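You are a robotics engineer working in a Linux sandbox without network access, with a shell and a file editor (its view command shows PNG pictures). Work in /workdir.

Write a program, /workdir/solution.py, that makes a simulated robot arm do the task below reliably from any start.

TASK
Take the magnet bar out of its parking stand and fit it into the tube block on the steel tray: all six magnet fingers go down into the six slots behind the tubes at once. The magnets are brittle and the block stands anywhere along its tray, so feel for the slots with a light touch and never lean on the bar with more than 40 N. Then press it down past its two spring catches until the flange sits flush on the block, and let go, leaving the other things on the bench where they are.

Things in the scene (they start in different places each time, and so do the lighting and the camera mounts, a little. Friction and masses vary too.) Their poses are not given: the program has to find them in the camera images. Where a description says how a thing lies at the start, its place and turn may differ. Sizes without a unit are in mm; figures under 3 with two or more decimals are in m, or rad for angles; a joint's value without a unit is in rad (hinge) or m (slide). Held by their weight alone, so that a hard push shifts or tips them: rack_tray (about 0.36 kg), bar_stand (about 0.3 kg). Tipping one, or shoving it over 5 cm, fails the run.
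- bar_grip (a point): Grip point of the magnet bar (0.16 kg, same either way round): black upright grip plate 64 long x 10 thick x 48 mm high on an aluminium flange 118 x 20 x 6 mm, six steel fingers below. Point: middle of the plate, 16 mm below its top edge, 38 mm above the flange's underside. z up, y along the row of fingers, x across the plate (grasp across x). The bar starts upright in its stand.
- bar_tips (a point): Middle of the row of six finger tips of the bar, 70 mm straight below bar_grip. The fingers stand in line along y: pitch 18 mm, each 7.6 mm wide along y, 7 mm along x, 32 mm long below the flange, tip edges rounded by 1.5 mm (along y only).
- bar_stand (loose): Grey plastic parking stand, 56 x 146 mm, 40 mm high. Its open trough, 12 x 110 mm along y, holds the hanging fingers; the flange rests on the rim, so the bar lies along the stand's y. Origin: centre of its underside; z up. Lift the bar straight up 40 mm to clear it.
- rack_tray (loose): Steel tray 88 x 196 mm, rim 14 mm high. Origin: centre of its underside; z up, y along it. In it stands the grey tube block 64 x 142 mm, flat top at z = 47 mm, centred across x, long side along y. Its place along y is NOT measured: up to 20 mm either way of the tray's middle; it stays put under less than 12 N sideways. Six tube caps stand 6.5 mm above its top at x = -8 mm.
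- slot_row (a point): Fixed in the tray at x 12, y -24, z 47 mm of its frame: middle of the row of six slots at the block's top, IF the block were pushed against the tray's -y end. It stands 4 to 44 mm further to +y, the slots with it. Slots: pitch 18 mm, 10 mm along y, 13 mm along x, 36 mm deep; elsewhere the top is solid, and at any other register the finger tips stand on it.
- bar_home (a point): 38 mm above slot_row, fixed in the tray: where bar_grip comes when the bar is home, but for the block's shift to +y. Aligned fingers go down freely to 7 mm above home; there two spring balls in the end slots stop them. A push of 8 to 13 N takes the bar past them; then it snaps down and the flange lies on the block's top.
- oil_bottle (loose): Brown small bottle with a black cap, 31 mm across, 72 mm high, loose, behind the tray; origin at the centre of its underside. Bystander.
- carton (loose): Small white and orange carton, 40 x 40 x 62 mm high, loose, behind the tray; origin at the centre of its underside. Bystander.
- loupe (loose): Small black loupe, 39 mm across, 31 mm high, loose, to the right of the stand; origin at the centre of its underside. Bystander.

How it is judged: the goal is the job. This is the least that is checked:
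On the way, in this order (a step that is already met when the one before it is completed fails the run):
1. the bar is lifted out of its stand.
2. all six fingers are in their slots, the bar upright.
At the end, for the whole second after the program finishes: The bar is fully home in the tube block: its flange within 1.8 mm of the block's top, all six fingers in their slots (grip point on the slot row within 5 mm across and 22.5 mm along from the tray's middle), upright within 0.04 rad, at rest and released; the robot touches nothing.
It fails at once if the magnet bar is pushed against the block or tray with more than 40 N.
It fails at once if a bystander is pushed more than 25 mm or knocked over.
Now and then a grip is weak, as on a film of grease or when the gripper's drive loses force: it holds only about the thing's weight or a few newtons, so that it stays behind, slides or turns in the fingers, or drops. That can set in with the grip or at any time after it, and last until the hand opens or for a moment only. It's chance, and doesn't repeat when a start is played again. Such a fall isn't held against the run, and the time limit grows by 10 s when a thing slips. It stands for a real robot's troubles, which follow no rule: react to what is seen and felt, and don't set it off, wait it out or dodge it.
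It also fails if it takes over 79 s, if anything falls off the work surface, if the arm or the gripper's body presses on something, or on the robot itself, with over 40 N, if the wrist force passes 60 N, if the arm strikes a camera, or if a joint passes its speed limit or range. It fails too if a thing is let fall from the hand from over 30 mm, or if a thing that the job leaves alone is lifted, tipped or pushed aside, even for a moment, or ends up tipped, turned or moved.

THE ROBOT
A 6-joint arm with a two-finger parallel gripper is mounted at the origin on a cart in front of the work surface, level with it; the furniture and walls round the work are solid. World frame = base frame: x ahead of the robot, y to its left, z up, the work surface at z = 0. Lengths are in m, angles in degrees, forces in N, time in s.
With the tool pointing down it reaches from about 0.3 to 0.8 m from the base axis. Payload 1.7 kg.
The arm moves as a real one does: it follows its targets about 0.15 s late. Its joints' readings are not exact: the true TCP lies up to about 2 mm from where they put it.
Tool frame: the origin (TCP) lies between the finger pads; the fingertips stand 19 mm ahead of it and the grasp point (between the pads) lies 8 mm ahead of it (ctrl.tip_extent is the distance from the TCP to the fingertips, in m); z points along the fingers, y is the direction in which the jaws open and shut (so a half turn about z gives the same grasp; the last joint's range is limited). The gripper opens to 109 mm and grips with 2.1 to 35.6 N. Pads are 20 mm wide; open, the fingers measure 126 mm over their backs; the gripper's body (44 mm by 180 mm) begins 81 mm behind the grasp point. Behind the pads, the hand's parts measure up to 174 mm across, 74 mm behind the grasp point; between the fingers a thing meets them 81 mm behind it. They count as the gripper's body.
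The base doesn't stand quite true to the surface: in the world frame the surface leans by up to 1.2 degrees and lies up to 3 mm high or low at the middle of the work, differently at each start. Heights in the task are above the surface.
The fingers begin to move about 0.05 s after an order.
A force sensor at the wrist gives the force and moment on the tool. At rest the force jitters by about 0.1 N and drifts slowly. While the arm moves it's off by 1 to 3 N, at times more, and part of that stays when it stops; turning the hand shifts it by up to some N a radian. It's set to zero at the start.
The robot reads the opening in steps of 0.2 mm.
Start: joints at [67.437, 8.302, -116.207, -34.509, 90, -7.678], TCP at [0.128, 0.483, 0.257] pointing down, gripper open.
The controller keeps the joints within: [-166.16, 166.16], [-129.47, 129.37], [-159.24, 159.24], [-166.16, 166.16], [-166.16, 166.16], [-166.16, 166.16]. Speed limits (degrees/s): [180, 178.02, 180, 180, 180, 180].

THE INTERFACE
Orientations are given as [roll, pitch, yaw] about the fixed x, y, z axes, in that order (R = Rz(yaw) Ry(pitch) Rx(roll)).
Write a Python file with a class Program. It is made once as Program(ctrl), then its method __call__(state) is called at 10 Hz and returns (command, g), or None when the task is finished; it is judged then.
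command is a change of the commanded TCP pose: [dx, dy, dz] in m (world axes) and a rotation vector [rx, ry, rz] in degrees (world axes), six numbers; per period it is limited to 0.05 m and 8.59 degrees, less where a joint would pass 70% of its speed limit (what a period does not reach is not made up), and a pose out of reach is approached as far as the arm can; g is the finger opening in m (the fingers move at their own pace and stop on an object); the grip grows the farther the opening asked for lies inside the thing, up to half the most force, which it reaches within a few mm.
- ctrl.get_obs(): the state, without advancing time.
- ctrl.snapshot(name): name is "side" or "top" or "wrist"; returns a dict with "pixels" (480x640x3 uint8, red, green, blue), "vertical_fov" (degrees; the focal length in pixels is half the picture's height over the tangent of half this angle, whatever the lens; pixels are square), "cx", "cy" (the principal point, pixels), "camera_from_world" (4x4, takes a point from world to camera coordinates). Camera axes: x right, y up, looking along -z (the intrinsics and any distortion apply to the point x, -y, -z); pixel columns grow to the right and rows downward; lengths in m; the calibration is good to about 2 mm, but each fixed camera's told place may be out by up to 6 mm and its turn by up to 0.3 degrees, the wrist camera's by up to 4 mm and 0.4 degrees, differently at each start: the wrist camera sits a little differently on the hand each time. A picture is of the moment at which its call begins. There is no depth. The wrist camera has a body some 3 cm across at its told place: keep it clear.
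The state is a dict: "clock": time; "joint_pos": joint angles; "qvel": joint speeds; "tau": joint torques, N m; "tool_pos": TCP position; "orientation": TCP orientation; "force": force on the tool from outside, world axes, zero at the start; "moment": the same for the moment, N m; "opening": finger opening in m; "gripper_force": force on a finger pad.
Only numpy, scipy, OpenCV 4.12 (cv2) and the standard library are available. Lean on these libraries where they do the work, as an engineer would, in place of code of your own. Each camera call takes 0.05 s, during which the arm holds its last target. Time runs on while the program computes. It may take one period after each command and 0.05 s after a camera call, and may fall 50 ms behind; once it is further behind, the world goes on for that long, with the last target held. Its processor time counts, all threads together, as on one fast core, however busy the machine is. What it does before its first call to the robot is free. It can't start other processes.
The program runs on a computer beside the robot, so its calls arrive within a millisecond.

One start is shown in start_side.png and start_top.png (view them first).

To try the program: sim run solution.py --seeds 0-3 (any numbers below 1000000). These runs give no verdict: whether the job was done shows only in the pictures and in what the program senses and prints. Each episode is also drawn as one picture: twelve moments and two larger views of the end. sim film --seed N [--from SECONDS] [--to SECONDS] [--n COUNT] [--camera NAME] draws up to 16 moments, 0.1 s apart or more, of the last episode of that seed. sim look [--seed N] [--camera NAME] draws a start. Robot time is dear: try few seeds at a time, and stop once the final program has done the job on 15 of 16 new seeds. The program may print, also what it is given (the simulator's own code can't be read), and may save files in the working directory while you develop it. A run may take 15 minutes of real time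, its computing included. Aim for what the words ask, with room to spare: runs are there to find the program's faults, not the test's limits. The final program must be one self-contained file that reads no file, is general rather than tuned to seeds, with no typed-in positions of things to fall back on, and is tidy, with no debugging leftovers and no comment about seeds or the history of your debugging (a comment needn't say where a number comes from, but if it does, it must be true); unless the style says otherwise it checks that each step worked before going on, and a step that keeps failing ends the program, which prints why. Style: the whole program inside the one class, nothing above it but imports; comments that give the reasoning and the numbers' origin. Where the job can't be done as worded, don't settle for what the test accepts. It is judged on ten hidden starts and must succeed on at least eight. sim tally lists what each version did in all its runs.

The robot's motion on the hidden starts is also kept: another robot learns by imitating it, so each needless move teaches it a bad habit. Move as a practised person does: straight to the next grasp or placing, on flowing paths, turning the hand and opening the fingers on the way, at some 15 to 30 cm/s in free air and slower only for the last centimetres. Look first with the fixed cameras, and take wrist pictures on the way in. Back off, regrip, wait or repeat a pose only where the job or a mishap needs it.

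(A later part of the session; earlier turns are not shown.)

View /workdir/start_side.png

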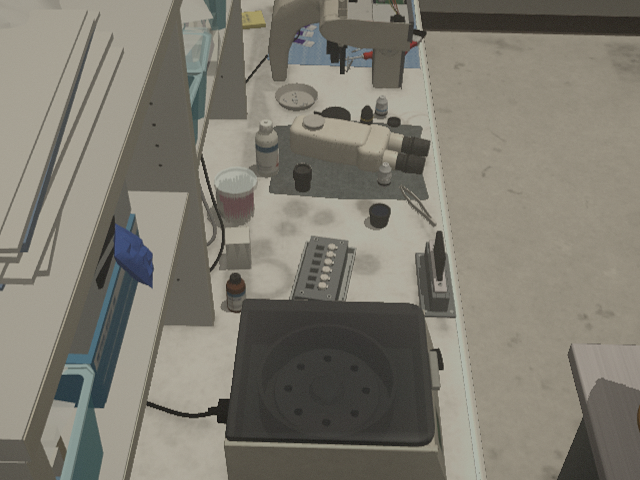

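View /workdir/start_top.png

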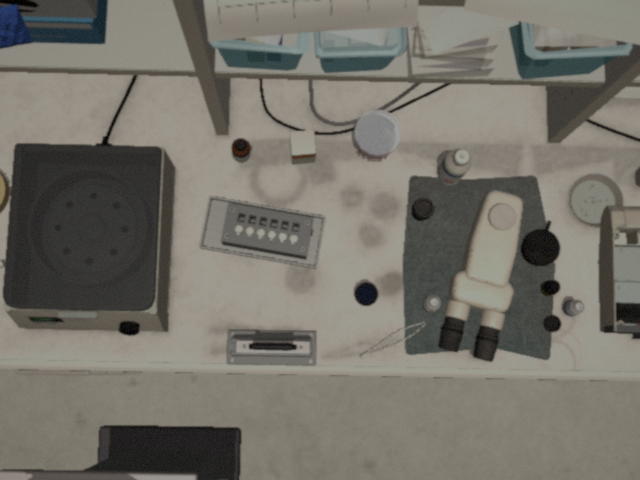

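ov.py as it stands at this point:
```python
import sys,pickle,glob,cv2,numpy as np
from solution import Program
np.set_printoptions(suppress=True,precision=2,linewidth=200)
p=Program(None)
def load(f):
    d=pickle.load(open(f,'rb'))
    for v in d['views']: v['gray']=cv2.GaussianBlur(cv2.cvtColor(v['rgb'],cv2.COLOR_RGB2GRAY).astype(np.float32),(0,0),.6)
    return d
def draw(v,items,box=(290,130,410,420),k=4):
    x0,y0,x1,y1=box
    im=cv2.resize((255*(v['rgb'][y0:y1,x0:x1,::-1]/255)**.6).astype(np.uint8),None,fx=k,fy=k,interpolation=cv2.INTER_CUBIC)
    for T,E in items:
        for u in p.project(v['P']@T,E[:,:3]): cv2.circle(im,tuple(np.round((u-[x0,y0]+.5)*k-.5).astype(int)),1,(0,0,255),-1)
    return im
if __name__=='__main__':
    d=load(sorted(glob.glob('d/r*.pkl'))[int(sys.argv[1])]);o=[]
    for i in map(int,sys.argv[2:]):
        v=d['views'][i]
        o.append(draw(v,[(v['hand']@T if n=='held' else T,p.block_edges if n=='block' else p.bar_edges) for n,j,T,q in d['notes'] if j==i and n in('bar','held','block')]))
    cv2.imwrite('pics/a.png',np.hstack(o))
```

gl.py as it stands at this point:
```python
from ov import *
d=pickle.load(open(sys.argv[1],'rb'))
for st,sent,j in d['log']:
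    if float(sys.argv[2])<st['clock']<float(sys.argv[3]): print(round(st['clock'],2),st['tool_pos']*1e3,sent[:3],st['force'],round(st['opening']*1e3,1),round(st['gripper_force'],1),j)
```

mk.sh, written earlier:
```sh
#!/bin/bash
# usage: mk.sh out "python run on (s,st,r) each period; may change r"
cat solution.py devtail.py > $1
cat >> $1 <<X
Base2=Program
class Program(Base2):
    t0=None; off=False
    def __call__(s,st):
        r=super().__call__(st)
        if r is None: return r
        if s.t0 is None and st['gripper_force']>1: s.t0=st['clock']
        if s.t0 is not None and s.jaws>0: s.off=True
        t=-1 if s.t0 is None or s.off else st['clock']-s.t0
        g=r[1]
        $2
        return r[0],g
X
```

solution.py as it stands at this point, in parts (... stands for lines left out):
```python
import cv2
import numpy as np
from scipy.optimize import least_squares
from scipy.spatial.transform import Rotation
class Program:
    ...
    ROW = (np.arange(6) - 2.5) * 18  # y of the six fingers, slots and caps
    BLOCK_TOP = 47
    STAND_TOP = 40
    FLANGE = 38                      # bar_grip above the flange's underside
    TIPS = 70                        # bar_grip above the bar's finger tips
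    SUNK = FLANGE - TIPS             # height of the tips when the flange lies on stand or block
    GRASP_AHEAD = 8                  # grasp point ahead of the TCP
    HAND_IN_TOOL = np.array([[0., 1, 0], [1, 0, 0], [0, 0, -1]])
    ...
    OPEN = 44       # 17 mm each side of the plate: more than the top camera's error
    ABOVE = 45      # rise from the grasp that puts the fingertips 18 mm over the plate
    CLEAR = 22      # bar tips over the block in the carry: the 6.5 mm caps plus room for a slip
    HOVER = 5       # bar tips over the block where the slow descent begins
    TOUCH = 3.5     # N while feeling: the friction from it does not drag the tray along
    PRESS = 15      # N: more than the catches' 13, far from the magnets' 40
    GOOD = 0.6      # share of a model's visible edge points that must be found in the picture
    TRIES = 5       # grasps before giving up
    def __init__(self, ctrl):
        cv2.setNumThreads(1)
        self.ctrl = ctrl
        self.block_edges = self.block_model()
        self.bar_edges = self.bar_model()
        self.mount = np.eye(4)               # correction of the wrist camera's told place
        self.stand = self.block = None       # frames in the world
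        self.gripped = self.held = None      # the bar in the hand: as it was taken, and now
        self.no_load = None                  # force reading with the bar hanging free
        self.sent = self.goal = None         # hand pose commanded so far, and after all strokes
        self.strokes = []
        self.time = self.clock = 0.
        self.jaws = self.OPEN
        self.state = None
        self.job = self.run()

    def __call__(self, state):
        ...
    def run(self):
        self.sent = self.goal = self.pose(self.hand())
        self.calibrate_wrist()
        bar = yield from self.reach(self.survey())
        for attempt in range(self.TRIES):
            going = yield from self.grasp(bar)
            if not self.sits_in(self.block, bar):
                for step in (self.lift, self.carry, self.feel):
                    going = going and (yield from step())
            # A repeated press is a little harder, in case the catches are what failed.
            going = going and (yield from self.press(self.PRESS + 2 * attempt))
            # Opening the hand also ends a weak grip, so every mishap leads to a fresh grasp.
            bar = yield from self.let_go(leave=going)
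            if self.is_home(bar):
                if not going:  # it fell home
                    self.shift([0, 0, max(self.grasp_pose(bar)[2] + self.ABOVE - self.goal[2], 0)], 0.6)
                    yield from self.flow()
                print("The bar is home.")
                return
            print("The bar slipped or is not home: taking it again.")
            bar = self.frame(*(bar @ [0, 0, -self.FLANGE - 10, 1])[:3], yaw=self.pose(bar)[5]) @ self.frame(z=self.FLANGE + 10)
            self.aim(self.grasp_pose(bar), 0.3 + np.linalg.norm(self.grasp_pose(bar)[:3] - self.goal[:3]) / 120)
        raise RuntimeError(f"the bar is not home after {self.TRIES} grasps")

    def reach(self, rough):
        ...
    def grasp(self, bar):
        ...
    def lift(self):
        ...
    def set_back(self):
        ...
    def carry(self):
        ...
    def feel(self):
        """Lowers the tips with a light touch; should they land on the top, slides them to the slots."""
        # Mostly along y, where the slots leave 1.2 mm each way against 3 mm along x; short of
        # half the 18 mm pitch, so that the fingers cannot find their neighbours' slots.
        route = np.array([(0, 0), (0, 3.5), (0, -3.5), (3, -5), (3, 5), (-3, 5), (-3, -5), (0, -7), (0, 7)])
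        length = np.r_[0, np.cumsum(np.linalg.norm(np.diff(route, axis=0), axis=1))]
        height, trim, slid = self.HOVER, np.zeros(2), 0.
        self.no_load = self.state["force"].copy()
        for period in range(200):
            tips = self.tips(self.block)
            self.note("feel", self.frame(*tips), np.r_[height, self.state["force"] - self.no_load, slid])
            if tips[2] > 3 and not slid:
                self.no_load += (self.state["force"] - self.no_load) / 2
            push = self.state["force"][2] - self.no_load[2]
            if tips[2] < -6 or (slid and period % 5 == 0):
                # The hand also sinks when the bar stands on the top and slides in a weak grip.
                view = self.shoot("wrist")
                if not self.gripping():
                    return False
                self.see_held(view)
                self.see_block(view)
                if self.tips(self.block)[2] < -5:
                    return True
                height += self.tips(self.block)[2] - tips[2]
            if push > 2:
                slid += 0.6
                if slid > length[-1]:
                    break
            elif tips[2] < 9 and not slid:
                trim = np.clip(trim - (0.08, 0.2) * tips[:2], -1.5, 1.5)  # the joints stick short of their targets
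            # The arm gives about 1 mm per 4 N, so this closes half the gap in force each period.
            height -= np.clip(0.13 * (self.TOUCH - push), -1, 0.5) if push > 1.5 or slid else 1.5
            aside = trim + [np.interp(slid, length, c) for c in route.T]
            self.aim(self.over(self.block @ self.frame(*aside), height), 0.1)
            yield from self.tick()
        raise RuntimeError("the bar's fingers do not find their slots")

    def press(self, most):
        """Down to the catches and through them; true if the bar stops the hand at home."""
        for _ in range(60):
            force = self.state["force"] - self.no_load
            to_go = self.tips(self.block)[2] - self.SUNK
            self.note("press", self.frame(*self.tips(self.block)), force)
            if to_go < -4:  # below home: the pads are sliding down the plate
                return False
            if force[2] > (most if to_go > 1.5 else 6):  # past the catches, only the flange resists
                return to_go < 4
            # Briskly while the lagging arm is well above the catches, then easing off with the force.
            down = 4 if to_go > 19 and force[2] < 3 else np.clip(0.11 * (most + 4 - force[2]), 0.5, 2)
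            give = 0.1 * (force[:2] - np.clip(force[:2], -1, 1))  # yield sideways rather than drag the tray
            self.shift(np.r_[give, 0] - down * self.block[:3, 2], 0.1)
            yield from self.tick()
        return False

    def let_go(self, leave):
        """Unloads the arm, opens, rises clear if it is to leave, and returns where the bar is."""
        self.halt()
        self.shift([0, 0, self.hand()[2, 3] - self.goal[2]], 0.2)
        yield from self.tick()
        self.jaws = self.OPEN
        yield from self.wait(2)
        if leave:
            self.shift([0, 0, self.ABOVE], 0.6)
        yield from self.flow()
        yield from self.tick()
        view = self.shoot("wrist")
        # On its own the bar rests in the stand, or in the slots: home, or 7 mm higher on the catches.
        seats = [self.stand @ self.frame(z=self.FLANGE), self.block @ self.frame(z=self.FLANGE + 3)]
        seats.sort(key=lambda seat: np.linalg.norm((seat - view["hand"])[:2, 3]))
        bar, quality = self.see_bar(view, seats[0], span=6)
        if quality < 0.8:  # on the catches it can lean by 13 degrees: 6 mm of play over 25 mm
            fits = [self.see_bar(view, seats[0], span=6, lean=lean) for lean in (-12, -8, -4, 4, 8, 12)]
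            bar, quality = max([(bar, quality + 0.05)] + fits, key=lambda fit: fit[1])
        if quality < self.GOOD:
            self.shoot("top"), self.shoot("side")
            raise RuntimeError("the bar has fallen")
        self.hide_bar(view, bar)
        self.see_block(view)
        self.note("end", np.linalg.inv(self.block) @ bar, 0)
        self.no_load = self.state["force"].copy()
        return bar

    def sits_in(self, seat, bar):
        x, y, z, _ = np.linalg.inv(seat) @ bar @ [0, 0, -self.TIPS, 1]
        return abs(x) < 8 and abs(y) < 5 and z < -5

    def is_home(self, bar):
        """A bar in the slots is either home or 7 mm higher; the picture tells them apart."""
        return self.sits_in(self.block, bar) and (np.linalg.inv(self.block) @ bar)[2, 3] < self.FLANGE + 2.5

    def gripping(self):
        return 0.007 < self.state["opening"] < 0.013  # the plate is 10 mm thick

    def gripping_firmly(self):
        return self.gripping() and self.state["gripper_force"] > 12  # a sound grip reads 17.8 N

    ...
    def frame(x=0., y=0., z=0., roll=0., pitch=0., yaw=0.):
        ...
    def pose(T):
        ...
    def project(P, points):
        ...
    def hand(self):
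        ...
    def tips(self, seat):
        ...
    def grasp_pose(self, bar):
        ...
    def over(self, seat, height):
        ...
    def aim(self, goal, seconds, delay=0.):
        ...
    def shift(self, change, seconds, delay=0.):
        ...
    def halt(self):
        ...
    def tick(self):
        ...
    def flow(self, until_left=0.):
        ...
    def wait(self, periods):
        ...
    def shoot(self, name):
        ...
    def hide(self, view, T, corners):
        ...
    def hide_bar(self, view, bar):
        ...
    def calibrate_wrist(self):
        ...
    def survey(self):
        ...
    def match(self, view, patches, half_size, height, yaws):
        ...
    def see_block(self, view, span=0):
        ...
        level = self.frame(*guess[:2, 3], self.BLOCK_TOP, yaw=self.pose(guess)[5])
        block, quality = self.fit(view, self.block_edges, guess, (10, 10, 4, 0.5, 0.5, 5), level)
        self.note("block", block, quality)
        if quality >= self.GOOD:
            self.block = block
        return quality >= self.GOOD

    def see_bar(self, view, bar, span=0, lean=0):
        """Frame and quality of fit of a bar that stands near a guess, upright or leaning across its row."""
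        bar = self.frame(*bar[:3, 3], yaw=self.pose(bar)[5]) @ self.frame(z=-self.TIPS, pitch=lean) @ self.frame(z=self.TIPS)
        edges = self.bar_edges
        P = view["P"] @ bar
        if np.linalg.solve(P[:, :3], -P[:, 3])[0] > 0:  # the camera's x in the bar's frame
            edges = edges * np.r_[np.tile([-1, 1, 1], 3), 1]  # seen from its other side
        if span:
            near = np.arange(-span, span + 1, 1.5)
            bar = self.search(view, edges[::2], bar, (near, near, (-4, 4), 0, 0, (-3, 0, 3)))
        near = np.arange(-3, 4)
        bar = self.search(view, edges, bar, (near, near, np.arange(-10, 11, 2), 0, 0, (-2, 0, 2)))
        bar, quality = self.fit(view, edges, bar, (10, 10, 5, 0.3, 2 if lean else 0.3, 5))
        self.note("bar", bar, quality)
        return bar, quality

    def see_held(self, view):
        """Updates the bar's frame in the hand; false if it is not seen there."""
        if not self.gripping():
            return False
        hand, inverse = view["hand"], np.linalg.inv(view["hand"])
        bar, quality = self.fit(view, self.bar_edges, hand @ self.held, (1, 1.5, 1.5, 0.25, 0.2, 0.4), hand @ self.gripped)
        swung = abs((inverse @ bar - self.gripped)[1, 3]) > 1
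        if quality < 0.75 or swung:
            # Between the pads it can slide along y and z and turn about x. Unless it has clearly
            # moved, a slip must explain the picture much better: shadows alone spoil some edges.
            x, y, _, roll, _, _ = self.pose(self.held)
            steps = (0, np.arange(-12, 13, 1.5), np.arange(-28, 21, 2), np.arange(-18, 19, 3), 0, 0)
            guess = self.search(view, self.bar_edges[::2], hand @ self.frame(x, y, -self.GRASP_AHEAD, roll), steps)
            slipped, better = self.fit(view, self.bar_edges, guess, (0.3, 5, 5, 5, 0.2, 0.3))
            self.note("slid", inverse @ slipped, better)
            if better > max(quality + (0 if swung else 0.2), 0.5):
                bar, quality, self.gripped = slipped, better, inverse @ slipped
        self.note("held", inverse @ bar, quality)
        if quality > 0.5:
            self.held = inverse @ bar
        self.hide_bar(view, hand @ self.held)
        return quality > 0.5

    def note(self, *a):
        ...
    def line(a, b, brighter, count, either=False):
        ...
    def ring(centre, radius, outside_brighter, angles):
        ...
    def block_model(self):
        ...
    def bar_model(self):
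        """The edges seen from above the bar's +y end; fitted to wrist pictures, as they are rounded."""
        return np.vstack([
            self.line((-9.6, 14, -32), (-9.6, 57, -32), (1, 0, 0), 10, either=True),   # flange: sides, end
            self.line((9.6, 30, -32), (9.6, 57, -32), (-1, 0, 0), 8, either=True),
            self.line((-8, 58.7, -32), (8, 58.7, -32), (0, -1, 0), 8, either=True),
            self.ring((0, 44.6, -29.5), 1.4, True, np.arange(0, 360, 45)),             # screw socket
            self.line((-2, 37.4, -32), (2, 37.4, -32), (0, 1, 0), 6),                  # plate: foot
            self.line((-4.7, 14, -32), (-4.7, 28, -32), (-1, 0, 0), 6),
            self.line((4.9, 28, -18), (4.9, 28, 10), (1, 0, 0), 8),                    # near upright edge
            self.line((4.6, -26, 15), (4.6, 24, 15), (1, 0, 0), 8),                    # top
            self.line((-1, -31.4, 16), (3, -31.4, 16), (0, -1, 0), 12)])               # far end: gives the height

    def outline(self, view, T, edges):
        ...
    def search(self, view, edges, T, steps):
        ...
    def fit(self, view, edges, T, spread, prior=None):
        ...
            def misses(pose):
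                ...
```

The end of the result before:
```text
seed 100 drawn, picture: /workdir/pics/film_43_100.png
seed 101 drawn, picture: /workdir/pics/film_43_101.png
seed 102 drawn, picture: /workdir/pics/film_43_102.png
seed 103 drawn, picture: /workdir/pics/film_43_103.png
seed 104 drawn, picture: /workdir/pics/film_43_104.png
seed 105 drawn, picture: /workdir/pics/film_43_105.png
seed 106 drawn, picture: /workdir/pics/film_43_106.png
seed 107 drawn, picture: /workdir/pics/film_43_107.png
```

```bash
cd /workdir; cat > en.py <<'E'
from ov import *
o=[]
for f in sys.argv[1:]:
    d=load(f);v=d['views'][-1];N={n:T for n,j,T,q in d['notes']}
    o.append(draw(v,[(N['block']@N['end'],p.bar_edges),(N['block'],p.block_edges)],(280,130,410,390)))
cv2.imwrite('pics/a.png',np.hstack(o))
E
python3 en.py d/r1799214277697142685.pkl d/r1799214278291739121.pkl d/r1799214296374308094.pkl d/r1799214314800719414.pkl; python3 gl.py d/r1799214278291739121.pkl 9.5 11; sim film --seed 24 --from 9.6 --to 12 --n 4 --camera side
```

View /workdir/pics/a.png

View /workdir/pics/part_2_24.png

```text
9.59 [ 572.94 -367.    105.38] [ 572.6  -367.66  101.7 ] [-0.18 -0.08 -1.68] 9.9 17.8 0
9.69 [ 572.94 -367.01  104.19] [ 572.6  -367.66  100.5 ] [-0.18 -0.24 -1.56] 9.9 17.8 0
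9.79 [ 572.93 -367.01  102.97] [ 572.6  -367.66   99.3 ] [-0.83  0.1  -1.65] 9.9 17.8 0
9.89 [ 572.92 -367.01  101.79] [ 572.6  -367.66   98.1 ] [-0.11  0.38 -2.02] 9.9 17.8 0
9.99 [ 572.95 -366.99  100.58] [ 572.6  -367.66   99.34] [ 0.08  0.58 -1.82] 9.9 17.8 0
10.09 [ 572.99 -367.11   99.72] [ 572.6  -367.66  100.58] [-0.1  -1.04 -0.63] 9.9 17.8 44
10.19 [ 573.05 -367.11   99.73] [ 572.6  -367.66  100.58] [-0.46 -0.3   0.22] 13.2 0.0 44
10.29 [ 573.05 -367.1    99.72] [ 572.6  -367.66  103.92] [-0.38 -0.19  0.19] 27.0 0.0 44
10.39 [ 573.05 -367.08   99.72] [ 572.6  -367.66  112.25] [-0.38 -0.16  0.06] 40.7 0.0 44
10.49 [ 572.52 -366.69  101.21] [ 572.6  -367.66  123.08] [-0.16 -0.29 -0.19] 43.6 0.0 44
10.59 [ 571.49 -365.85  106.93] [ 572.6  -367.66  133.92] [-0.54 -0.44  0.07] 43.9 0.0 44
10.69 [ 571.7  -366.02  117.69] [ 572.6  -367.66  142.25] [-0.    0.49 -0.43] 44.0 0.0 44
10.79 [ 572.71 -366.84  130.35] [ 572.6  -367.66  145.58] [ 0.6  -0.71 -0.45] 44.0 0.0 44
10.89 [ 573.19 -367.21  140.28] [ 572.6  -367.66  145.58] [ 0.28 -0.08  0.44] 44.0 0.0 44
10.99 [ 573.25 -367.27  145.44] [ 572.6  -367.66  145.58] [-0.25  0.7   0.53] 44.0 0.0 44
picture: /workdir/pics/part_2_24.png
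```

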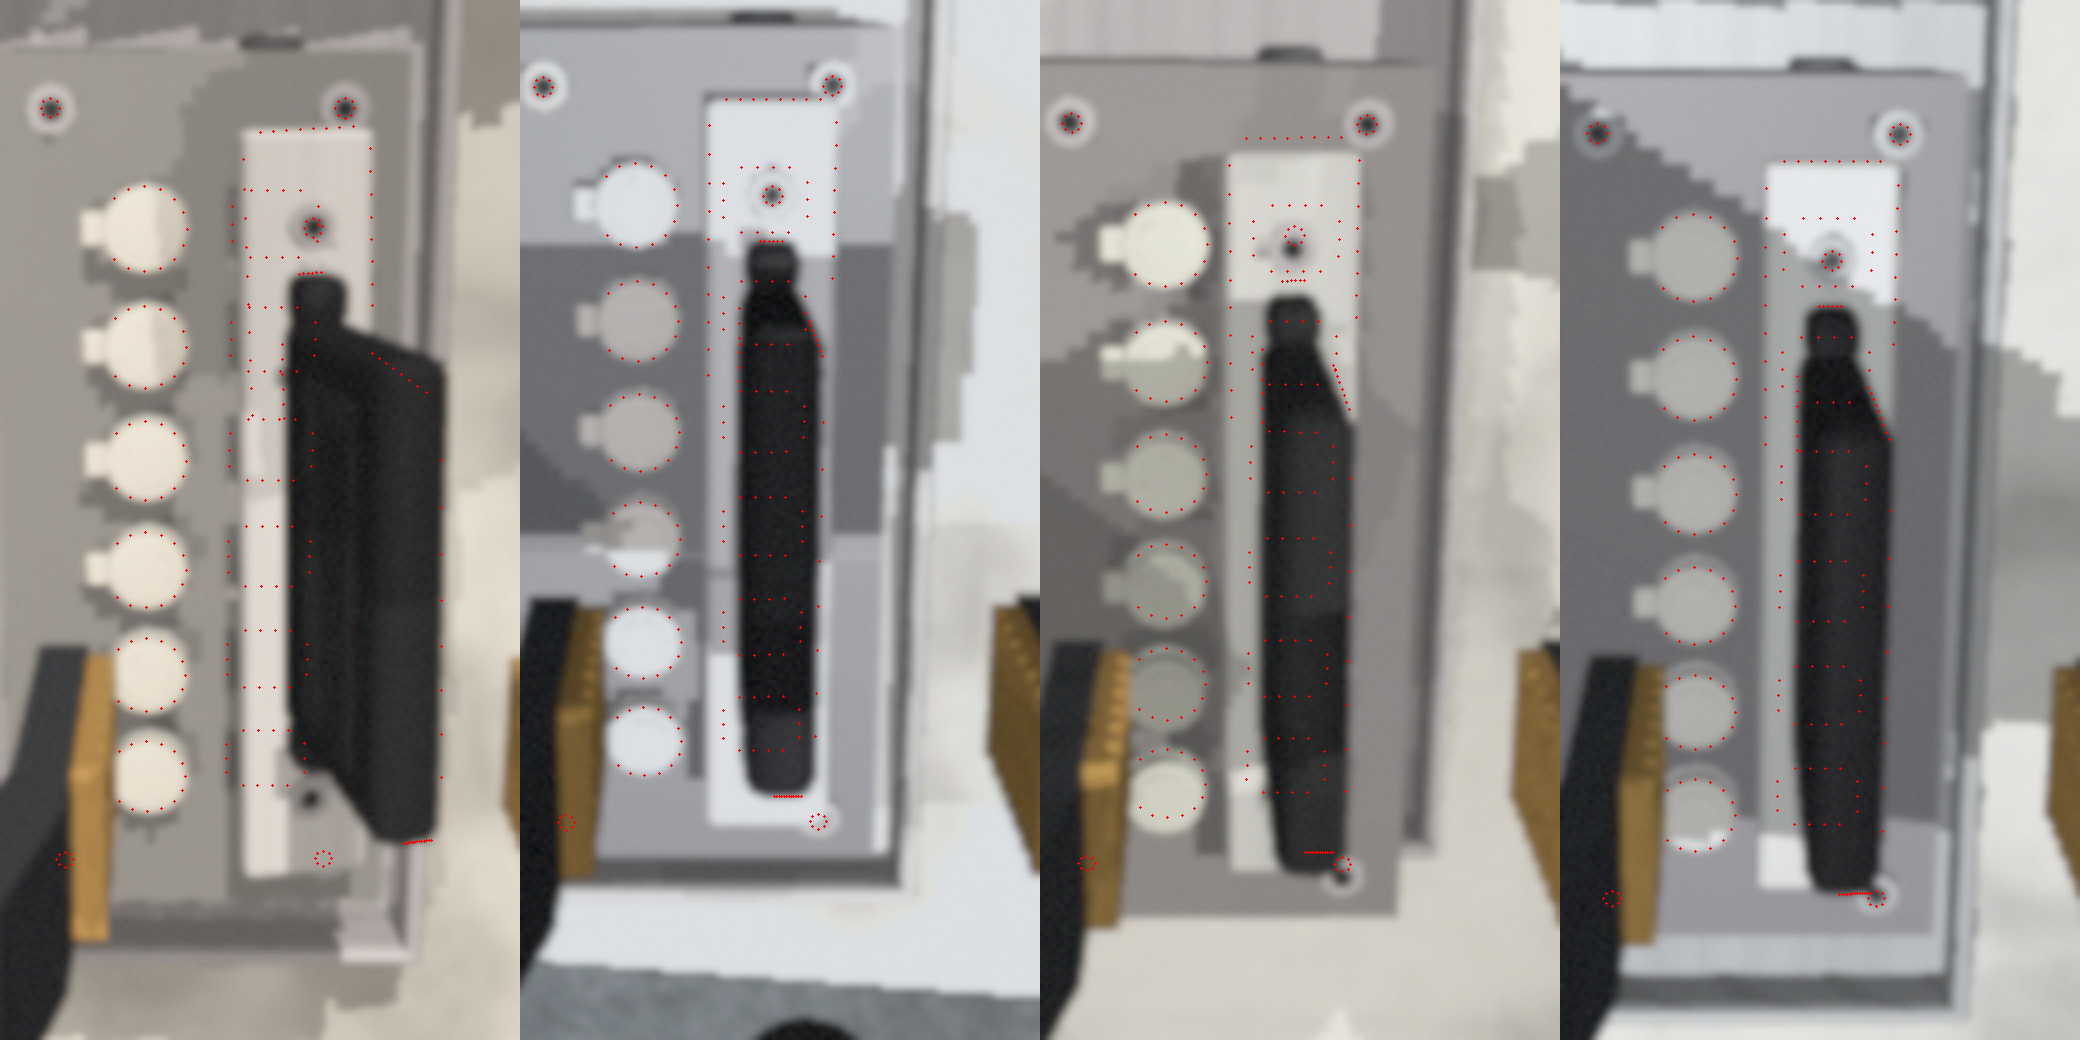

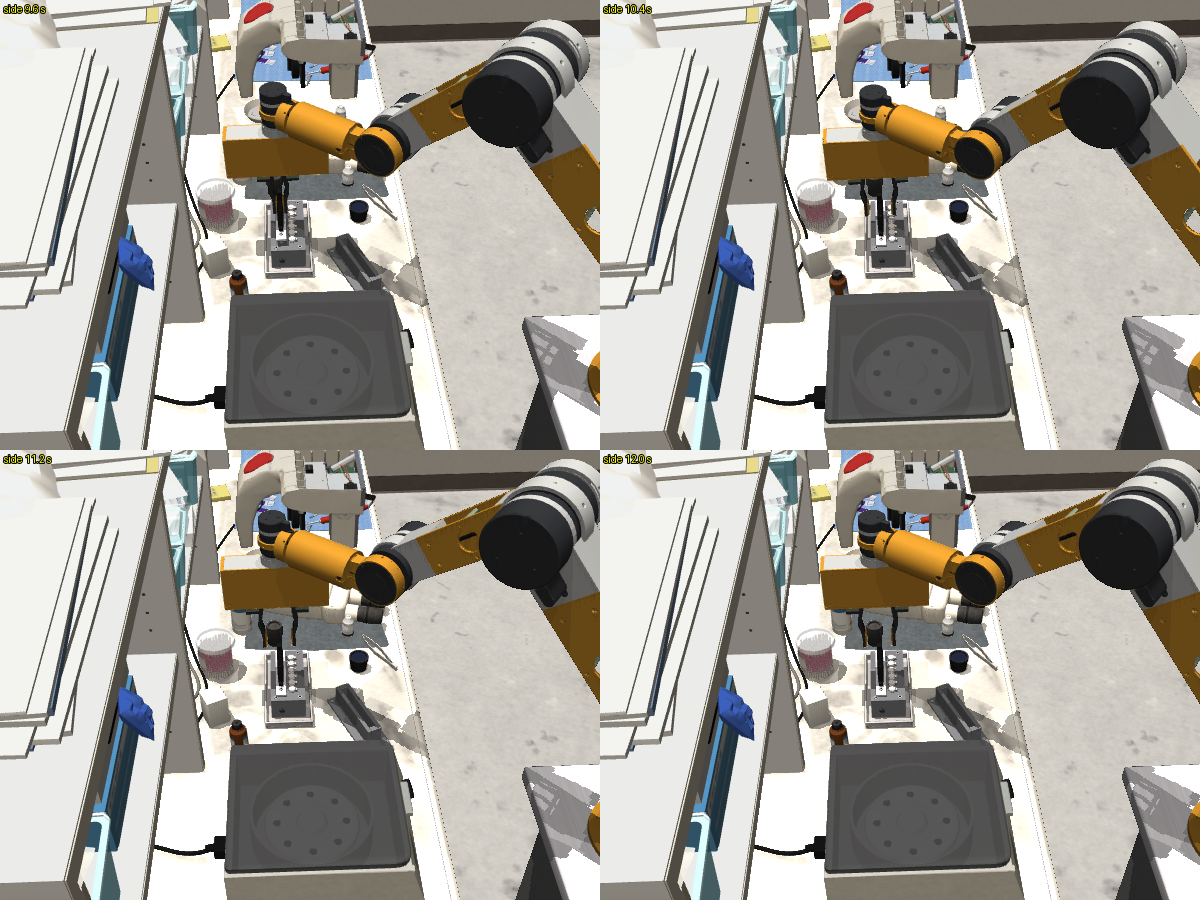

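```bash
cd /workdir; python3 - <<'E'
s=open('solution.py').read()
def rep(a,b):
    global s
    assert a in s,a
    s=s.replace(a,b)
a=s.index("    def see_bar"); b=s.index("    def see_held")
s=s[:a]+'''    def see_bar(self, view, bar, span=0):
        """Frame and quality of fit of the bar as it stands upright near a guess."""
        if span:
            near = np.arange(-span, span + 1, 1.5)
            bar = self.search(view, self.bar_edges[::2], bar, (near, near, (-4, 4), 0, 0, (-3, 0, 3)))
        near = np.arange(-3, 4)
        bar = self.search(view, self.bar_edges, bar, (near, near, np.arange(-10, 11, 2), 0, 0, (-2, 0, 2)))
        bar, quality = self.fit(view, self.bar_edges, bar, (10, 10, 5, 0.3, 0.3, 5))
        self.note("bar", bar, quality)
        return bar, quality

    def see_in_slots(self, view):
        """The same for a bar let go in the slots, which may tilt while it rests on the catches."""
        near, best = np.arange(-3, 4), (None, 0.)
        for lean in (0, -5, 5, -10, 10, -14, 14):  # the slots leave 6 mm of play across, over 25 mm
            guess = self.block @ self.frame(z=-12, pitch=lean) @ self.frame(z=12 + self.FLANGE + 3)
            edges, P = self.bar_edges, view["P"] @ guess
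            if np.linalg.solve(P[:, :3], -P[:, 3])[0] > 0:  # the camera sees it from its other side
                edges = edges * np.r_[np.tile([-1, 1, 1], 3), 1]
            guess = self.search(view, edges, guess, (near, 1.5 * near, (-6, -4, -2, 0, 2, 4), (-4, 0, 4), 0, (-2, 0, 2)))
            upright = guess @ self.frame(roll=-self.pose(np.linalg.inv(self.block) @ guess)[3])
            best = max(best, self.fit(view, edges, guess, (5, 5, 5, 2, 2, 3), upright), key=lambda fit: fit[1])
            if best[1] > 0.85:
                break
        self.note("bar", *best)
        return best

'''+s[b:]
rep("""            self.ring((0, 44.6""","""            self.line((-8.5, -58.7, -32), (-5, -58.7, -32), (0, 1, 0), 6, either=True),
            self.ring((0, 44.6""")
rep("# flange: sides, end","# flange: sides, ends")
open('solution.py','w').write(s)
E
cat > off2.py <<'E'
from ov import *
import time
class C: tip_extent=.019
for f in sorted(glob.glob('d/r*.pkl')):
    d=load(f);v=d['views'][-1];N={n:(j,T) for n,j,T,q in d['notes']}
    if 'end' not in N or v['name']!='wrist' or abs(N['end'][1][0,3])>30: continue
    p.block=N['block'][1];p.state=v['st'];w=22
    v['hidden'][:]=0
    for s in (-1,1): p.hide(v,v['hand'],[(s * x, y, -19) for x, y in ((w + 1, 12), (w + 13, 12), (w + 60, -50), (w + 8, -50), (w + 1, -10))])
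    t=time.process_time();b,q=p.see_in_slots(v);p.hide_bar(v,b);ok=p.see_block(v)
    print(f[-10:],p.pose(np.linalg.inv(p.block)@b),round(q,2),ok,round(time.process_time()-t,2))
E
python3 off2.py
```

```text
268369.pkl [ 2.57  0.11 37.81  0.37 -0.29 -0.11] 0.94 True 0.03
415703.pkl [ 0.69  0.59 36.91 -0.87  0.72  0.02] 0.92 True 0.03
413419.pkl [ 1.72  0.11 37.44 -0.09 -0.05  0.05] 0.91 True 0.03
878149.pkl [ 1.65  0.33 37.46 -0.23  0.73  0.26] 0.91 True 0.03
512118.pkl [ 1.23 -0.06 37.27 -0.19 -0.44 -0.15] 1.0 True 0.03
077568.pkl [ 0.91  0.33 37.04 -0.69  0.27  0.05] 0.99 True 0.03
813567.pkl [ 1.92  0.31 37.45 -0.15  0.79  0.28] 0.96 True 0.03
230216.pkl [ 1.08  0.3  37.04 -0.48  0.86  0.12] 0.86 True 0.03
447199.pkl [ 1.38  0.33 37.34 -0.15 -0.98 -0.38] 0.95 True 0.03
927856.pkl [ 0.71  0.46 37.41 -0.88 -0.83 -0.5 ] 0.96 True 0.03
604697.pkl [ 1.8   1.07 37.86 -1.39 -0.73 -0.61] 0.9 True 0.03
991774.pkl [ 3.35  0.5  36.54 -1.11  0.27  0.08] 0.95 True 0.02
749321.pkl [ 1.48  0.03 36.93  0.05  0.63 -0.29] 0.94 True 0.02
818676.pkl [ 1.   -0.04 37.67  0.02 -0.24  0.  ] 0.98 True 0.02
005332.pkl [ 1.28  0.26 37.33 -0.56 -0.51 -0.11] 0.94 True 0.02
927871.pkl [ 0.15  0.41 37.08 -1.   -1.14 -0.42] 0.98 True 0.03
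604833.pkl [ 0.89  0.14 37.09 -0.44  0.57 -0.07] 0.95 True 0.02
496119.pkl [ 0.54 -0.09 37.02 -0.07  0.44  0.33] 0.94 True 0.03
842798.pkl [ 0.29  0.14 37.93 -0.01 -0.26 -0.56] 0.99 True 0.03
464380.pkl [ 0.9   0.1  36.6   0.34  0.67 -0.21] 0.82 True 0.14
432313.pkl [ 0.25  0.5  37.11 -0.66  0.43 -0.11] 1.0 True 0.03
142685.pkl [10.62  3.62 42.7  -4.17 10.31 -0.09] 0.82 True 0.14
739121.pkl [ 0.19  4.34 42.23 -3.94 -0.49 -0.25] 1.0 True 0.03
308094.pkl [-0.12  0.36 37.7  -0.48  0.66  0.76] 1.0 True 0.03
719414.pkl [ 0.4   0.26 36.31 -0.77  0.26  0.1 ] 1.0 True 0.02
```

```bash
cd /workdir; python3 - <<'E'
s=open('solution.py').read()
def rep(a,b):
    global s
    assert a in s,a
    s=s.replace(a,b)
def cut(a,b,new):
    global s
    i=s.index(a); j=s.index(b,i); s=s[:i]+new+s[j:]
cut("        for attempt in range(self.TRIES)","    def reach",'''        in_slots = False
        for attempt in range(self.TRIES):
            going = yield from self.grasp(bar)
            if not in_slots:
                for step in (self.lift, self.carry, self.feel):
                    going = going and (yield from step())
            # A repeated press is a little harder, in case the catches are what failed.
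            going = going and (yield from self.press(self.PRESS + 2 * attempt))
            # Opening the hand also ends a weak grip, so every mishap leads to a fresh grasp.
            yield from self.let_go(leave=going)
            bar, in_slots = self.locate()
            if going and self.is_home(bar):
                print("The bar is home.")
                return
            print("The bar slipped or is not home: taking it again.")
            if abs(self.pose(bar)[4]) > 4:  # it leans: open wider, and close where it will stand upright
                self.jaws = self.OPEN + 20
                bar = bar @ self.frame(z=-50, pitch=-self.pose(bar)[4]) @ self.frame(z=50)
            self.aim(self.grasp_pose(bar), 0.3 + np.linalg.norm(self.grasp_pose(bar)[:3] - self.goal[:3]) / 120)
        raise RuntimeError(f"the bar is not home after {self.TRIES} grasps")

''')
cut("            if to_go < -4:","            # Briskly",'''            if to_go < -4:  # below home: the pads are sliding down the plate
                return False
            if force[2] > (most if to_go > 1.5 else 6):  # past the catches, only the flange resists
                taken = self.held[2, 3]
                self.see_held(self.shoot("wrist"))  # a slide between the pads would feel the same
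                return to_go < 4 and self.held[2, 3] < taken + 3.5
''')
cut("    def let_go","    def gripping(self",'''    def let_go(self, leave):
        """Unloads the arm and opens; rises clear of the plate if the job seems done."""
        self.halt()
        self.shift([0, 0, self.hand()[2, 3] - self.goal[2]], 0.2)
        yield from self.tick()
        self.jaws = self.OPEN
        yield from self.wait(2)
        if leave:
            self.shift([0, 0, self.ABOVE], 0.6)
        yield from self.flow()
        yield from self.tick()
        self.no_load = self.state["force"].copy()

    def locate(self):
        """The released bar's frame, and whether it is in the slots rather than in the stand."""
        view = self.shoot("wrist")
        to_block, to_stand = (np.linalg.norm((seat - view["hand"])[:2, 3]) for seat in (self.block, self.stand))
        in_slots = to_block < to_stand
        if in_slots:
            bar, quality = self.see_in_slots(view)
        else:
            bar, quality = self.see_bar(view, self.stand @ self.frame(z=self.FLANGE), span=6)
        if quality < self.GOOD:
            raise RuntimeError("the bar has fallen and stands neither in its stand nor in the slots")
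        if in_slots:
            self.hide_bar(view, bar)
            self.see_block(view)
        self.note("end", np.linalg.inv(self.block) @ bar, 0)
        return bar, in_slots

    def is_home(self, bar):
        """On the catches the bar stands 7 mm high, or tilts by 4 degrees with only one end down."""
        x, y, z, roll, pitch, _ = self.pose(np.linalg.inv(self.block) @ bar)
        return abs(x) < 5 and abs(y) < 2.5 and z < self.FLANGE + 2 and max(abs(roll), abs(pitch)) < 3

''')
rep("            if push > 2:\n                slid += 0.6","            if push > 2:\n                slid += 0.6 if push < 2 * self.TOUCH else 0.01  # ease off first if it landed harder")
rep("            height -= np.clip(0.13 * (self.TOUCH - push), -1, 0.5) if push > 1.5 or slid else 1.5\n",
"""            if push > 1.5 or slid:
                height -= np.clip(0.13 * (self.TOUCH - push), -2, 0.5)
            else:
                height -= 1 if 0 > height > -6 else 1.6  # slowest while the lagging tips meet the top
""")
rep("        self.bar_edges = self.bar_model()\n","""        self.held_edges = self.bar_model()
        # The flange's far end, hidden by the fingers in a grasp, shows how a free bar is tilted.
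        far_end = self.line((-8.5, -58.7, -32), (-5, -58.7, -32), (0, 1, 0), 6, either=True)
        self.bar_edges = np.vstack([self.held_edges, far_end])
""")
rep("            self.line((-8.5, -58.7, -32), (-5, -58.7, -32), (0, 1, 0), 6, either=True),\n","")
rep("sides, ends","sides, end")
i=s.index("    def see_held"); j=s.index("    def note"); s=s[:i]+s[i:j].replace("bar_edges","held_edges")+s[j:]
open('solution.py','w').write(s)
E
cat > gf.py <<'E'
import pickle,glob,numpy as np
for f in sorted(glob.glob('d/r*.pkl')):
    L=pickle.load(open(f,'rb'))['log']
    g=[(round(st['clock'],1),round(st['gripper_force'],1)) for (st,_,j),(s0,_,j0) in zip(L[1:],L) if j0==0 and st['opening']<.0105 and s0['opening']<.0105 and st['opening']>.009 and st['gripper_force']<16]
    if g: print(f[-10:],g[:6])
E
python3 gf.py
./mk.sh a.py "pass"; cat >> a.py <<'E'
    first=True
    def press(s,most):
        if s.first:
            s.first=False
            while s.state['force'][2]-s.no_load[2]<1.5 and s.tips(s.block)[2]>-24:
                s.shift([0,0,-1.2],.1); yield from s.tick()
            return True
        return (yield from super().press(most))
E
./mk.sh b.py "pass"; cat >> b.py <<'E'
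    def see_block(s,v,span=0):
        if getattr(s,'done',0): s.block=s.block@s.frame(0,-4.2,0)
        r=super().see_block(v,span)
        s.done=r or getattr(s,'done',0)
        if s.done: s.block=s.block@s.frame(0,4.2,0)
        return r
    def locate(s):
        s.block=s.block@s.frame(0,-4.2,0); s.done=0; s.see_block=lambda v,span=0: Base.see_block(s,v,span)
        return super().locate()
E
sim run a.py --seeds 23-24 >oa.txt; sim run b.py --seeds 27-27 > ob.txt; cat oa.txt ob.txt | awk '$1>8.0 || /seed|[a-z] /&&!/ v[0-9]/' | grep -v ' block' | cut -c1-120
```

```text
878149.pkl [(5.5, 14.7), (5.6, 14.3)]
447199.pkl [(5.8, 0.0), (6.0, 0.0), (6.1, 0.0), (6.3, 0.0), (6.4, 0.0)]
927856.pkl [(7.8, 14.3), (7.9, 14.3), (8.0, 14.3), (8.1, 14.3), (8.2, 14.3), (8.3, 14.3)]
604697.pkl [(8.7, 0.1), (8.8, 0.0), (8.9, 0.0), (9.0, 1.2), (9.1, 4.4), (9.2, 6.2)]
749321.pkl [(5.5, 10.4), (5.6, 9.6), (5.7, 9.6), (5.8, 9.6)]
719414.pkl [(8.9, 7.1), (9.0, 7.1), (9.1, 7.1), (9.2, 7.1), (9.3, 7.9), (9.4, 7.0)]
seed 23: ran (15.46 s, 0.16 s of it while the program computed)
  peaks (forces smoothed over 0.04 s; joint_speed as a share of its limit): {'wrist_N': 13.91, 'joint_speed': 0.42}
  printed:
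    8.04 v12 feel [1.62 0.17 1.48 0.   0.   0.  ] [-2.4   0.26 -0.14 -0.56  0.  ]
    8.14 v12 feel [ 0.81  0.59 -0.56  0.    0.    0.  ] [-3.4   0.25  0.02 -0.11  0.  ]
    8.24 v12 feel [ 0.49  0.76 -1.82  0.    0.    0.  ] [-4.4   0.06  0.18 -0.01  0.  ]
    8.34 v12 feel [ 0.33  0.82 -2.87  0.    0.    0.  ] [-5.4   0.05  0.14  0.2   0.  ]
    8.44 v12 feel [ 0.14  0.6  -3.97  0.    0.    0.  ] [-6.4   0.15 -0.11 -0.1   0.  ]
    8.54 v12 feel [-0.1   0.03 -5.1   0.    0.    0.  ] [-8.    0.31  0.16  0.04  0.  ]
    8.64 v12 feel [-0.21 -0.28 -6.49  0.    0.    0.  ] [-9.6   0.26  0.87  0.17  0.  ]
    8.69 v13 held [ 0.16  0.22 -8.13 -0.32  0.22 -0.11] 0.91
    11.24 v14 bar [ 584.49 -337.66   90.84    2.6    -0.82   -9.94] 1.0
    11.24 v14 end [ 0.2  -3.27 42.15  3.08 -0.83 -0.27] 0
    The bar slipped or is not home: taking it again.
    12.49 v15 held [ 0.01 -0.02 -9.3   2.57  0.04 -0.2 ] 0.97
    12.49 v15 press [  0.67   0.86 -27.57   0.     0.     0.  ] [-0.05  0.28 -0.65]
    12.59 v15 press [  0.73   0.86 -27.67   0.     0.     0.  ] [-0.29  0.86  1.46]
    12.69 v15 press [  1.43   0.83 -28.1    0.     0.     0.  ] [-3.12  5.5  10.03]
    12.79 v15 press [  2.33   0.41 -28.53   0.     0.     0.  ] [-2.73  5.84 11.92]
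    12.89 v15 press [  2.65   0.56 -29.52   0.     0.     0.  ] [-0.65  5.93  9.95]
    12.99 v15 press [  2.28   0.97 -31.03   0.     0.     0.  ] [1.4  5.01 7.26]
    13.04 v16 slid [ 0.12 -0.36 -9.22  0.9   0.03 -0.13] 0.96
    13.04 v16 held [ 0.12 -0.36 -9.22  0.9   0.03 -0.13] 0.96
    14.09 v17 bar [ 586.45 -336.     87.07   -1.34   -0.66  -10.18] 0.98
    14.09 v17 end [ 1.14  1.06 39.28 -1.01 -0.67 -0.44] 0
    The bar is home.
    d/r1799214440464168015.pkl mount [-0.53 -0.54  4.67  0.    0.    0.  ]
seed 24: ran (15.51 s, 0.31 s of it while the program computed)
  peaks (forces smoothed over 0.04 s; joint_speed as a share of its limit): {'wrist_N': 7.22, 'joint_speed': 0.43}
  printed:
    8.04 v12 feel [ 0.68 -0.17  0.27  0.    0.    0.  ] [-2.4   0.35 -0.22  0.8   0.  ]
    8.14 v12 feel [ 0.99 -0.39 -0.69  0.    0.    0.  ] [-3.4   0.04  0.26  0.16  0.  ]
    8.24 v12 feel [ 1.31 -0.66 -1.34  0.    0.    0.  ] [-4.4   0.13 -0.27  0.18  0.  ]
    8.34 v12 feel [ 1.63 -0.93 -1.91  0.    0.    0.  ] [-5.4   0.14  0.    0.18  0.  ]
    8.44 v12 feel [ 1.97 -1.2  -2.41  0.    0.    0.  ] [-6.4   0.45 -0.08  0.43  0.  ]
    8.54 v12 feel [ 1.52 -0.71 -3.87  0.    0.    0.  ] [-8.   -0.04  0.1   0.09  0.  ]
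    8.64 v12 feel [ 0.8  -0.14 -5.87  0.    0.    0.  ] [-9.6   0.47  0.35  0.42  0.  ]
    8.74 v12 feel [ 0.34  0.2  -7.81  0.    0.    0.  ] [-11.2    0.45   0.1    0.04   0.  ]
    8.79 v13 held [ 0.17 -0.11 -9.45 -0.04  0.08  0.14] 1.0
    11.14 v14 bar [ 582.98 -363.75   89.49   -3.24   10.25    0.23] 0.78
    11.14 v14 end [10.01  3.95 44.02 -3.55 10.26 -0.27] 0
    The bar slipped or is not home: taking it again.
    12.56 v15 held [  0.13   0.1  -10.92  -3.38   0.16   0.02] 0.97
    12.56 v15 press [  1.37  -0.08 -26.6    0.     0.     0.  ] [ 0.43 -0.54 -0.85]
    12.66 v15 press [  1.5   -0.17 -26.75   0.     0.     0.  ] [-1.11  0.46  2.12]
    12.76 v15 press [  2.01  -0.56 -27.23   0.     0.     0.  ] [-1.64  0.75  6.31]
    12.86 v15 press [  2.17  -1.2  -28.55   0.     0.     0.  ] [-0.98 -2.93  3.25]
    12.96 v15 press [  1.99  -1.12 -30.76   0.     0.     0.  ] [-0.09 -3.88  2.52]
    13.06 v15 press [  2.13  -1.12 -32.53   0.     0.     0.  ] [-0.69 -1.02  6.43]
    13.11 v16 held [-0.04 -0.59 -8.52 -3.29  0.07 -0.1 ] 0.83
    14.16 v17 bar [ 574.78 -367.32   83.71    0.43   -0.65    1.  ] 0.98
    14.16 v17 end [ 1.78  0.3  37.97  0.08 -0.55  0.52] 0
    The bar is home.
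    d/r1799214443890382536.pkl mount [-4.08  3.38 -0.07  0.    0.    0.  ]
seed 23 drawn, picture: /workdir/pics/film_49_23.png
seed 24 drawn, picture: /workdir/pics/film_49_24.png
seed 27: ran (19.04 s, 0.09 s of it while the program computed)
  peaks (forces smoothed over 0.04 s; joint_speed as a share of its limit): {'wrist_N': 8.74, 'joint_speed': 0.38}
  printed:
    8.04 v12 feel [ 1.51 -0.47  1.37  0.    0.    0.  ] [-2.4  -0.06  0.24  0.48  0.  ]
    8.14 v12 feel [ 1.73 -0.6   0.35  0.    0.    0.  ] [-3.4   0.62 -0.18  0.1   0.  ]
    8.24 v12 feel [ 1.42 -0.41 -0.84  0.    0.    0.  ] [-4.4  -0.81  0.15  4.24  0.  ]
    8.34 v12 feel [ 1.73 -0.61 -0.89  0.    0.    0.  ] [-4.3  -0.95  0.41  6.9   0.6 ]
    8.44 v12 feel [ 1.75 -0.62 -0.94  0.    0.    0.  ] [-3.86 -1.24  0.24  9.28  1.2 ]
    8.54 v12 feel [ 1.74 -0.61 -0.96  0.    0.    0.  ] [-3.11 -1.24 -0.06 10.47  1.21]
    8.59 v13 held [ 0.13  0.16 -8.41  0.26  0.    0.17] 0.97
    8.69 v13 feel [ 1.89 -0.42 -1.01  0.    0.    0.  ] [-2.26 -1.68 -1.03 10.49  1.22]
    8.79 v13 feel [ 1.91 -0.4  -0.99  0.    0.    0.  ] [-1.35 -1.62 -0.99 10.15  1.23]
    8.89 v13 feel [ 1.89 -0.4  -1.02  0.    0.    0.  ] [-0.49 -1.62 -0.95 10.25  1.24]
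    8.99 v13 feel [ 1.88 -0.34 -0.88  0.    0.    0.  ] [ 0.39 -0.8  -0.71  4.77  1.25]
    9.09 v13 feel [ 1.24  0.2  -0.84  0.    0.    0.  ] [ 0.55  0.31 -0.65  3.38  1.85]
    9.14 v14 held [ 0.16  0.14 -8.45  0.27 -0.02  0.14] 0.94
    9.24 v14 feel [-0.23  2.03 -1.    0.    0.    0.  ] [ 0.31 -0.06 -0.06  0.56  2.45]
    9.34 v14 feel [-0.45  2.82 -0.66  0.    0.    0.  ] [-0.08  0.01 -0.06  0.01  2.45]
    9.44 v14 feel [-0.27  2.95 -0.16  0.    0.    0.  ] [-0.53  0.09 -0.3   0.42  2.45]
    9.54 v14 feel [-0.3   2.99 -0.16  0.    0.    0.  ] [-0.93  0.1  -0.27  0.32  2.45]
    9.64 v14 feel [-0.37  3.03 -0.25  0.    0.    0.  ] [-1.34  0.19 -0.34  0.3   2.45]
    9.69 v15 held [ 0.18  0.09 -8.55  0.24  0.01  0.14] 0.97
    9.79 v15 feel [-0.52  3.11 -0.25  0.    0.    0.  ] [-1.72 -0.   -0.3   0.49  2.45]
    9.89 v15 feel [-0.51  3.1  -0.24  0.    0.    0.  ] [-2.11  0.08 -0.25  0.38  2.45]
    9.99 v15 feel [-0.5   3.1  -0.22  0.    0.    0.  ] [-2.52  0.03 -0.37  0.34  2.45]
    10.09 v15 feel [0.05 2.74 0.23 0.   0.   0.  ] [-2.93  0.22 -0.37  0.18  2.45]
    10.19 v15 feel [0.42 2.53 0.32 0.   0.   0.  ] [-3.36  0.13 -0.21  0.09  2.45]
    10.24 v16 held [ 0.2   0.12 -8.46  0.26 -0.01  0.17] 0.96
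    10.34 v16 feel [ 0.57  2.53 -0.82  0.    0.    0.  ] [-4.22 -0.84  0.34  5.06  2.45]
    10.44 v16 feel [ 1.09  2.25 -0.86  0.    0.    0.  ] [-4.02 -1.6   1.01  8.56  3.05]
    10.54 v16 feel [ 1.18  2.17 -0.86  0.    0.    0.  ] [-3.36 -1.53  0.69  7.63  3.06]
    10.64 v16 feel [ 1.19  2.16 -0.85  0.    0.    0.  ] [-2.82 -1.52  0.63  7.75  3.07]
    10.74 v16 feel [ 1.19  2.17 -0.86  0.    0.    0.  ] [-2.27 -1.51  0.62  7.63  3.08]
    10.79 v17 held [ 0.14  0.25 -8.31  0.26  0.01  0.17] 0.97
    10.89 v17 feel [ 1.22  2.33 -0.78  0.    0.    0.  ] [-1.64 -1.66  0.51  7.69  3.09]
    10.99 v17 feel [ 1.22  2.32 -0.76  0.    0.    0.  ] [-1.09 -1.55  0.43  7.55  3.1 ]
    11.09 v17 feel [ 1.22  2.32 -0.76  0.    0.    0.  ] [-0.57 -1.49  0.45  7.59  3.11]
    11.19 v17 feel [ 1.21  2.32 -0.77  0.    0.    0.  ] [-0.03 -1.44  0.44  7.53  3.12]
    11.29 v17 feel [ 1.22  2.33 -0.77  0.    0.    0.  ] [ 0.49 -1.48  0.37  7.56  3.13]
    11.34 v18 held [ 0.12  0.24 -8.3   0.28 -0.01  0.16] 0.97
    11.44 v18 feel [ 1.1   2.46 -0.85  0.    0.    0.  ] [ 0.91 -0.18 -0.71  5.94  3.14]
    11.54 v18 feel [ 0.21  3.05 -0.8   0.    0.    0.  ] [ 1.23  0.11 -0.52  2.71  3.74]
    11.64 v18 feel [-0.7   3.58 -0.68  0.    0.    0.  ] [ 1.12 -0.22 -0.07  0.09  4.34]
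    11.74 v18 feel [-0.83  3.67 -0.3   0.    0.    0.  ] [ 0.68 -0.03  0.2   0.13  4.34]
    11.84 v18 feel [-0.77  3.62 -0.03  0.    0.    0.  ] [ 0.24 -0.12  0.1   0.05  4.34]
    11.89 v19 held [ 0.2   0.08 -8.54  0.24  0.01  0.17] 0.99
    11.99 v19 feel [-0.94  3.36 -0.1   0.    0.    0.  ] [-0.26 -0.09 -0.01 -0.14  4.34]
    12.09 v19 feel [-0.92  3.37 -0.09  0.    0.    0.  ] [-0.74 -0.   -0.08 -0.05  4.34]
    12.19 v19 feel [-0.93  3.37 -0.1   0.    0.    0.  ] [-1.2  -0.15 -0.06 -0.1   4.34]
    12.29 v19 feel [-0.93  3.37 -0.09  0.    0.    0.  ] [-1.67 -0.07 -0.16 -0.18  4.34]
    12.39 v19 feel [-0.95  3.36 -0.12  0.    0.    0.  ] [-2.15 -0.2  -0.05 -0.04  4.34]
    12.44 v20 held [ 0.2   0.09 -8.52  0.24  0.01  0.15] 0.99
    12.54 v20 feel [-0.2   3.29  0.72  0.    0.    0.  ] [-2.27  0.07 -0.03  0.04  4.34]
    12.64 v20 feel [0.18 3.15 0.49 0.   0.   0.  ] [-2.71  0.31 -0.33 -0.06  4.34]
    12.74 v20 feel [ 0.26  3.06 -0.55  0.    0.    0.  ] [-3.18 -0.67  0.35  3.53  4.34]
    12.84 v20 feel [ 0.79  2.81 -0.61  0.    0.    0.  ] [-3.17 -0.97  0.91  7.04  4.94]
    12.94 v20 feel [ 1.08  2.61 -0.61  0.    0.    0.  ] [-2.71 -1.05  1.02  7.44  4.95]
    12.99 v21 held [ 0.15  0.2  -8.37  0.28 -0.01  0.18] 0.97
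    13.09 v21 feel [ 1.3   2.66 -0.93  0.    0.    0.  ] [-2.52 -0.83  0.71  6.37  4.96]
    13.19 v21 feel [ 1.3   2.64 -0.92  0.    0.    0.  ] [-2.14 -0.69  0.73  6.32  5.56]
    13.29 v21 feel [ 1.44  2.6  -0.82  0.    0.    0.  ] [-1.77 -0.15  0.52  2.88  6.16]
    13.39 v21 feel [ 1.44  2.58 -0.77  0.    0.    0.  ] [-1.85  0.14  0.04  1.74  6.76]
    13.49 v21 feel [ 1.24  2.   -0.88  0.    0.    0.  ] [-2.08  0.12  0.54  3.16  6.76]
    13.54 v22 held [ 0.16  0.2  -8.38  0.29 -0.04  0.14] 0.94
    13.64 v22 feel [ 0.83  0.96 -0.88  0.    0.    0.  ] [-2.11  0.46  0.84  3.46  7.36]
    13.74 v22 feel [ 0.59  0.32 -0.9   0.    0.    0.  ] [-2.12  0.15  0.8   3.73  7.96]
    13.84 v22 feel [ 0.43 -0.41 -0.93  0.    0.    0.  ] [-2.09  0.28  0.72  3.83  8.56]
    13.94 v22 feel [ 0.32 -1.05 -1.    0.    0.    0.  ] [-2.04  0.25  0.81  3.84  9.16]
    14.04 v22 feel [-0.17 -1.93 -1.3   0.    0.    0.  ] [-2.    0.59 -1.02  1.76  9.76]
    14.09 v23 held [ 0.19  0.1  -8.57  0.26  0.    0.15] 0.96
    14.19 v23 feel [-0.95 -2.64 -1.97  0.    0.    0.  ] [-2.48  0.09 -0.77  0.52  9.76]
    14.29 v23 feel [-0.9  -2.71 -2.26  0.    0.    0.  ] [-2.87 -0.01 -1.09  0.2   9.76]
    14.39 v23 feel [-0.96 -2.73 -2.63  0.    0.    0.  ] [-3.3   0.07 -1.46  0.41  9.76]
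    14.49 v23 feel [-1.07 -2.66 -3.04  0.    0.    0.  ] [-3.7   0.12 -1.75  0.25  9.76]
    14.59 v23 feel [-1.19 -2.61 -3.45  0.    0.    0.  ] [-4.12  0.24 -1.86  0.12  9.76]
    14.64 v24 held [ 0.21  0.03 -8.65  0.23  0.03  0.16] 0.97
    14.74 v24 feel [-1.33 -2.78 -4.53  0.    0.    0.  ] [-5.27  0.06 -1.49  0.32  9.76]
    14.84 v24 feel [-0.74 -2.88 -4.56  0.    0.    0.  ] [-5.69 -0.13 -0.27 -0.09  9.76]
    14.94 v24 feel [-0.23 -2.96 -4.65  0.    0.    0.  ] [-6.15 -0.03  0.21 -0.16  9.76]
    15.04 v24 feel [ 0.09 -3.15 -4.82  0.    0.    0.  ] [-6.63 -0.03  0.2  -0.07  9.76]
    15.14 v24 feel [ 0.34 -3.34 -5.    0.    0.    0.  ] [-7.09 -0.37  0.04  0.06  9.76]
    15.19 v25 held [ 0.21  0.08 -8.57  0.25  0.    0.17] 0.99
    15.29 v25 feel [ 0.62 -3.49 -4.87  0.    0.    0.  ] [-7.2  -0.09  0.34  0.07  9.76]
    15.39 v25 feel [ 0.76 -3.57 -5.11  0.    0.    0.  ] [-7.65 -0.13 -0.09  0.01  9.76]
    15.49 v25 feel [ 0.29 -3.28 -6.09  0.    0.    0.  ] [-8.1  -0.14 -0.12 -0.19  9.76]
    15.54 v26 held [ 0.22  0.1  -8.52  0.24  0.02  0.17] 0.99
    15.54 v26 press [ 0.14 -3.15 -6.68  0.    0.    0.  ] [-0.39  0.11 -0.18]
    15.64 v26 press [ 0.12 -3.14 -7.37  0.    0.    0.  ] [-0.59 -0.13  0.4 ]
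    15.74 v26 press [ 0.28 -3.23 -9.62  0.    0.    0.  ] [0.3  0.05 0.54]
    15.84 v26 press [  0.04  -2.8  -13.87   0.     0.     0.  ] [-0.22 -0.71  0.22]
    15.94 v26 press [  0.    -2.7  -17.91   0.     0.     0.  ] [-0.62 -0.83  0.44]
    16.04 v26 press [ -0.08  -2.66 -20.79   0.     0.     0.  ] [-0.15 -1.42  0.33]
    16.14 v26 press [ -0.01  -2.68 -22.68   0.     0.     0.  ] [-0.44 -1.41  0.14]
    16.24 v26 press [  0.01  -2.68 -24.59   0.     0.     0.  ] [-0.46 -1.03  0.35]
    16.34 v26 press [  0.63  -3.3  -25.68   0.     0.     0.  ] [-0.57 -2.55  4.19]
    16.44 v26 press [  1.    -3.5  -27.08   0.     0.     0.  ] [-0.47 -0.55  5.49]
    16.54 v26 press [  0.62  -2.96 -29.52   0.     0.     0.  ] [ 0.42 -1.39  0.78]
    16.64 v26 press [ -0.54  -2.19 -32.82   0.     0.     0.  ] [-1.19 -0.89  7.27]
    16.69 v27 held [ 0.22  0.01 -8.79  0.25 -0.02  0.12] 0.96
    17.74 v28 bar [ 593.34 -353.32   85.22    0.18   -0.97   -4.03] 0.92
    17.74 v28 end [ 0.6  -0.03 37.38 -0.08 -0.91 -0.11] 0
    The bar is home.
    d/r1799214470070173751.pkl mount [ 1.53  0.38 -0.16  0.    0.    0.  ]
seed 27 drawn, picture: /workdir/pics/film_50_27.png
```

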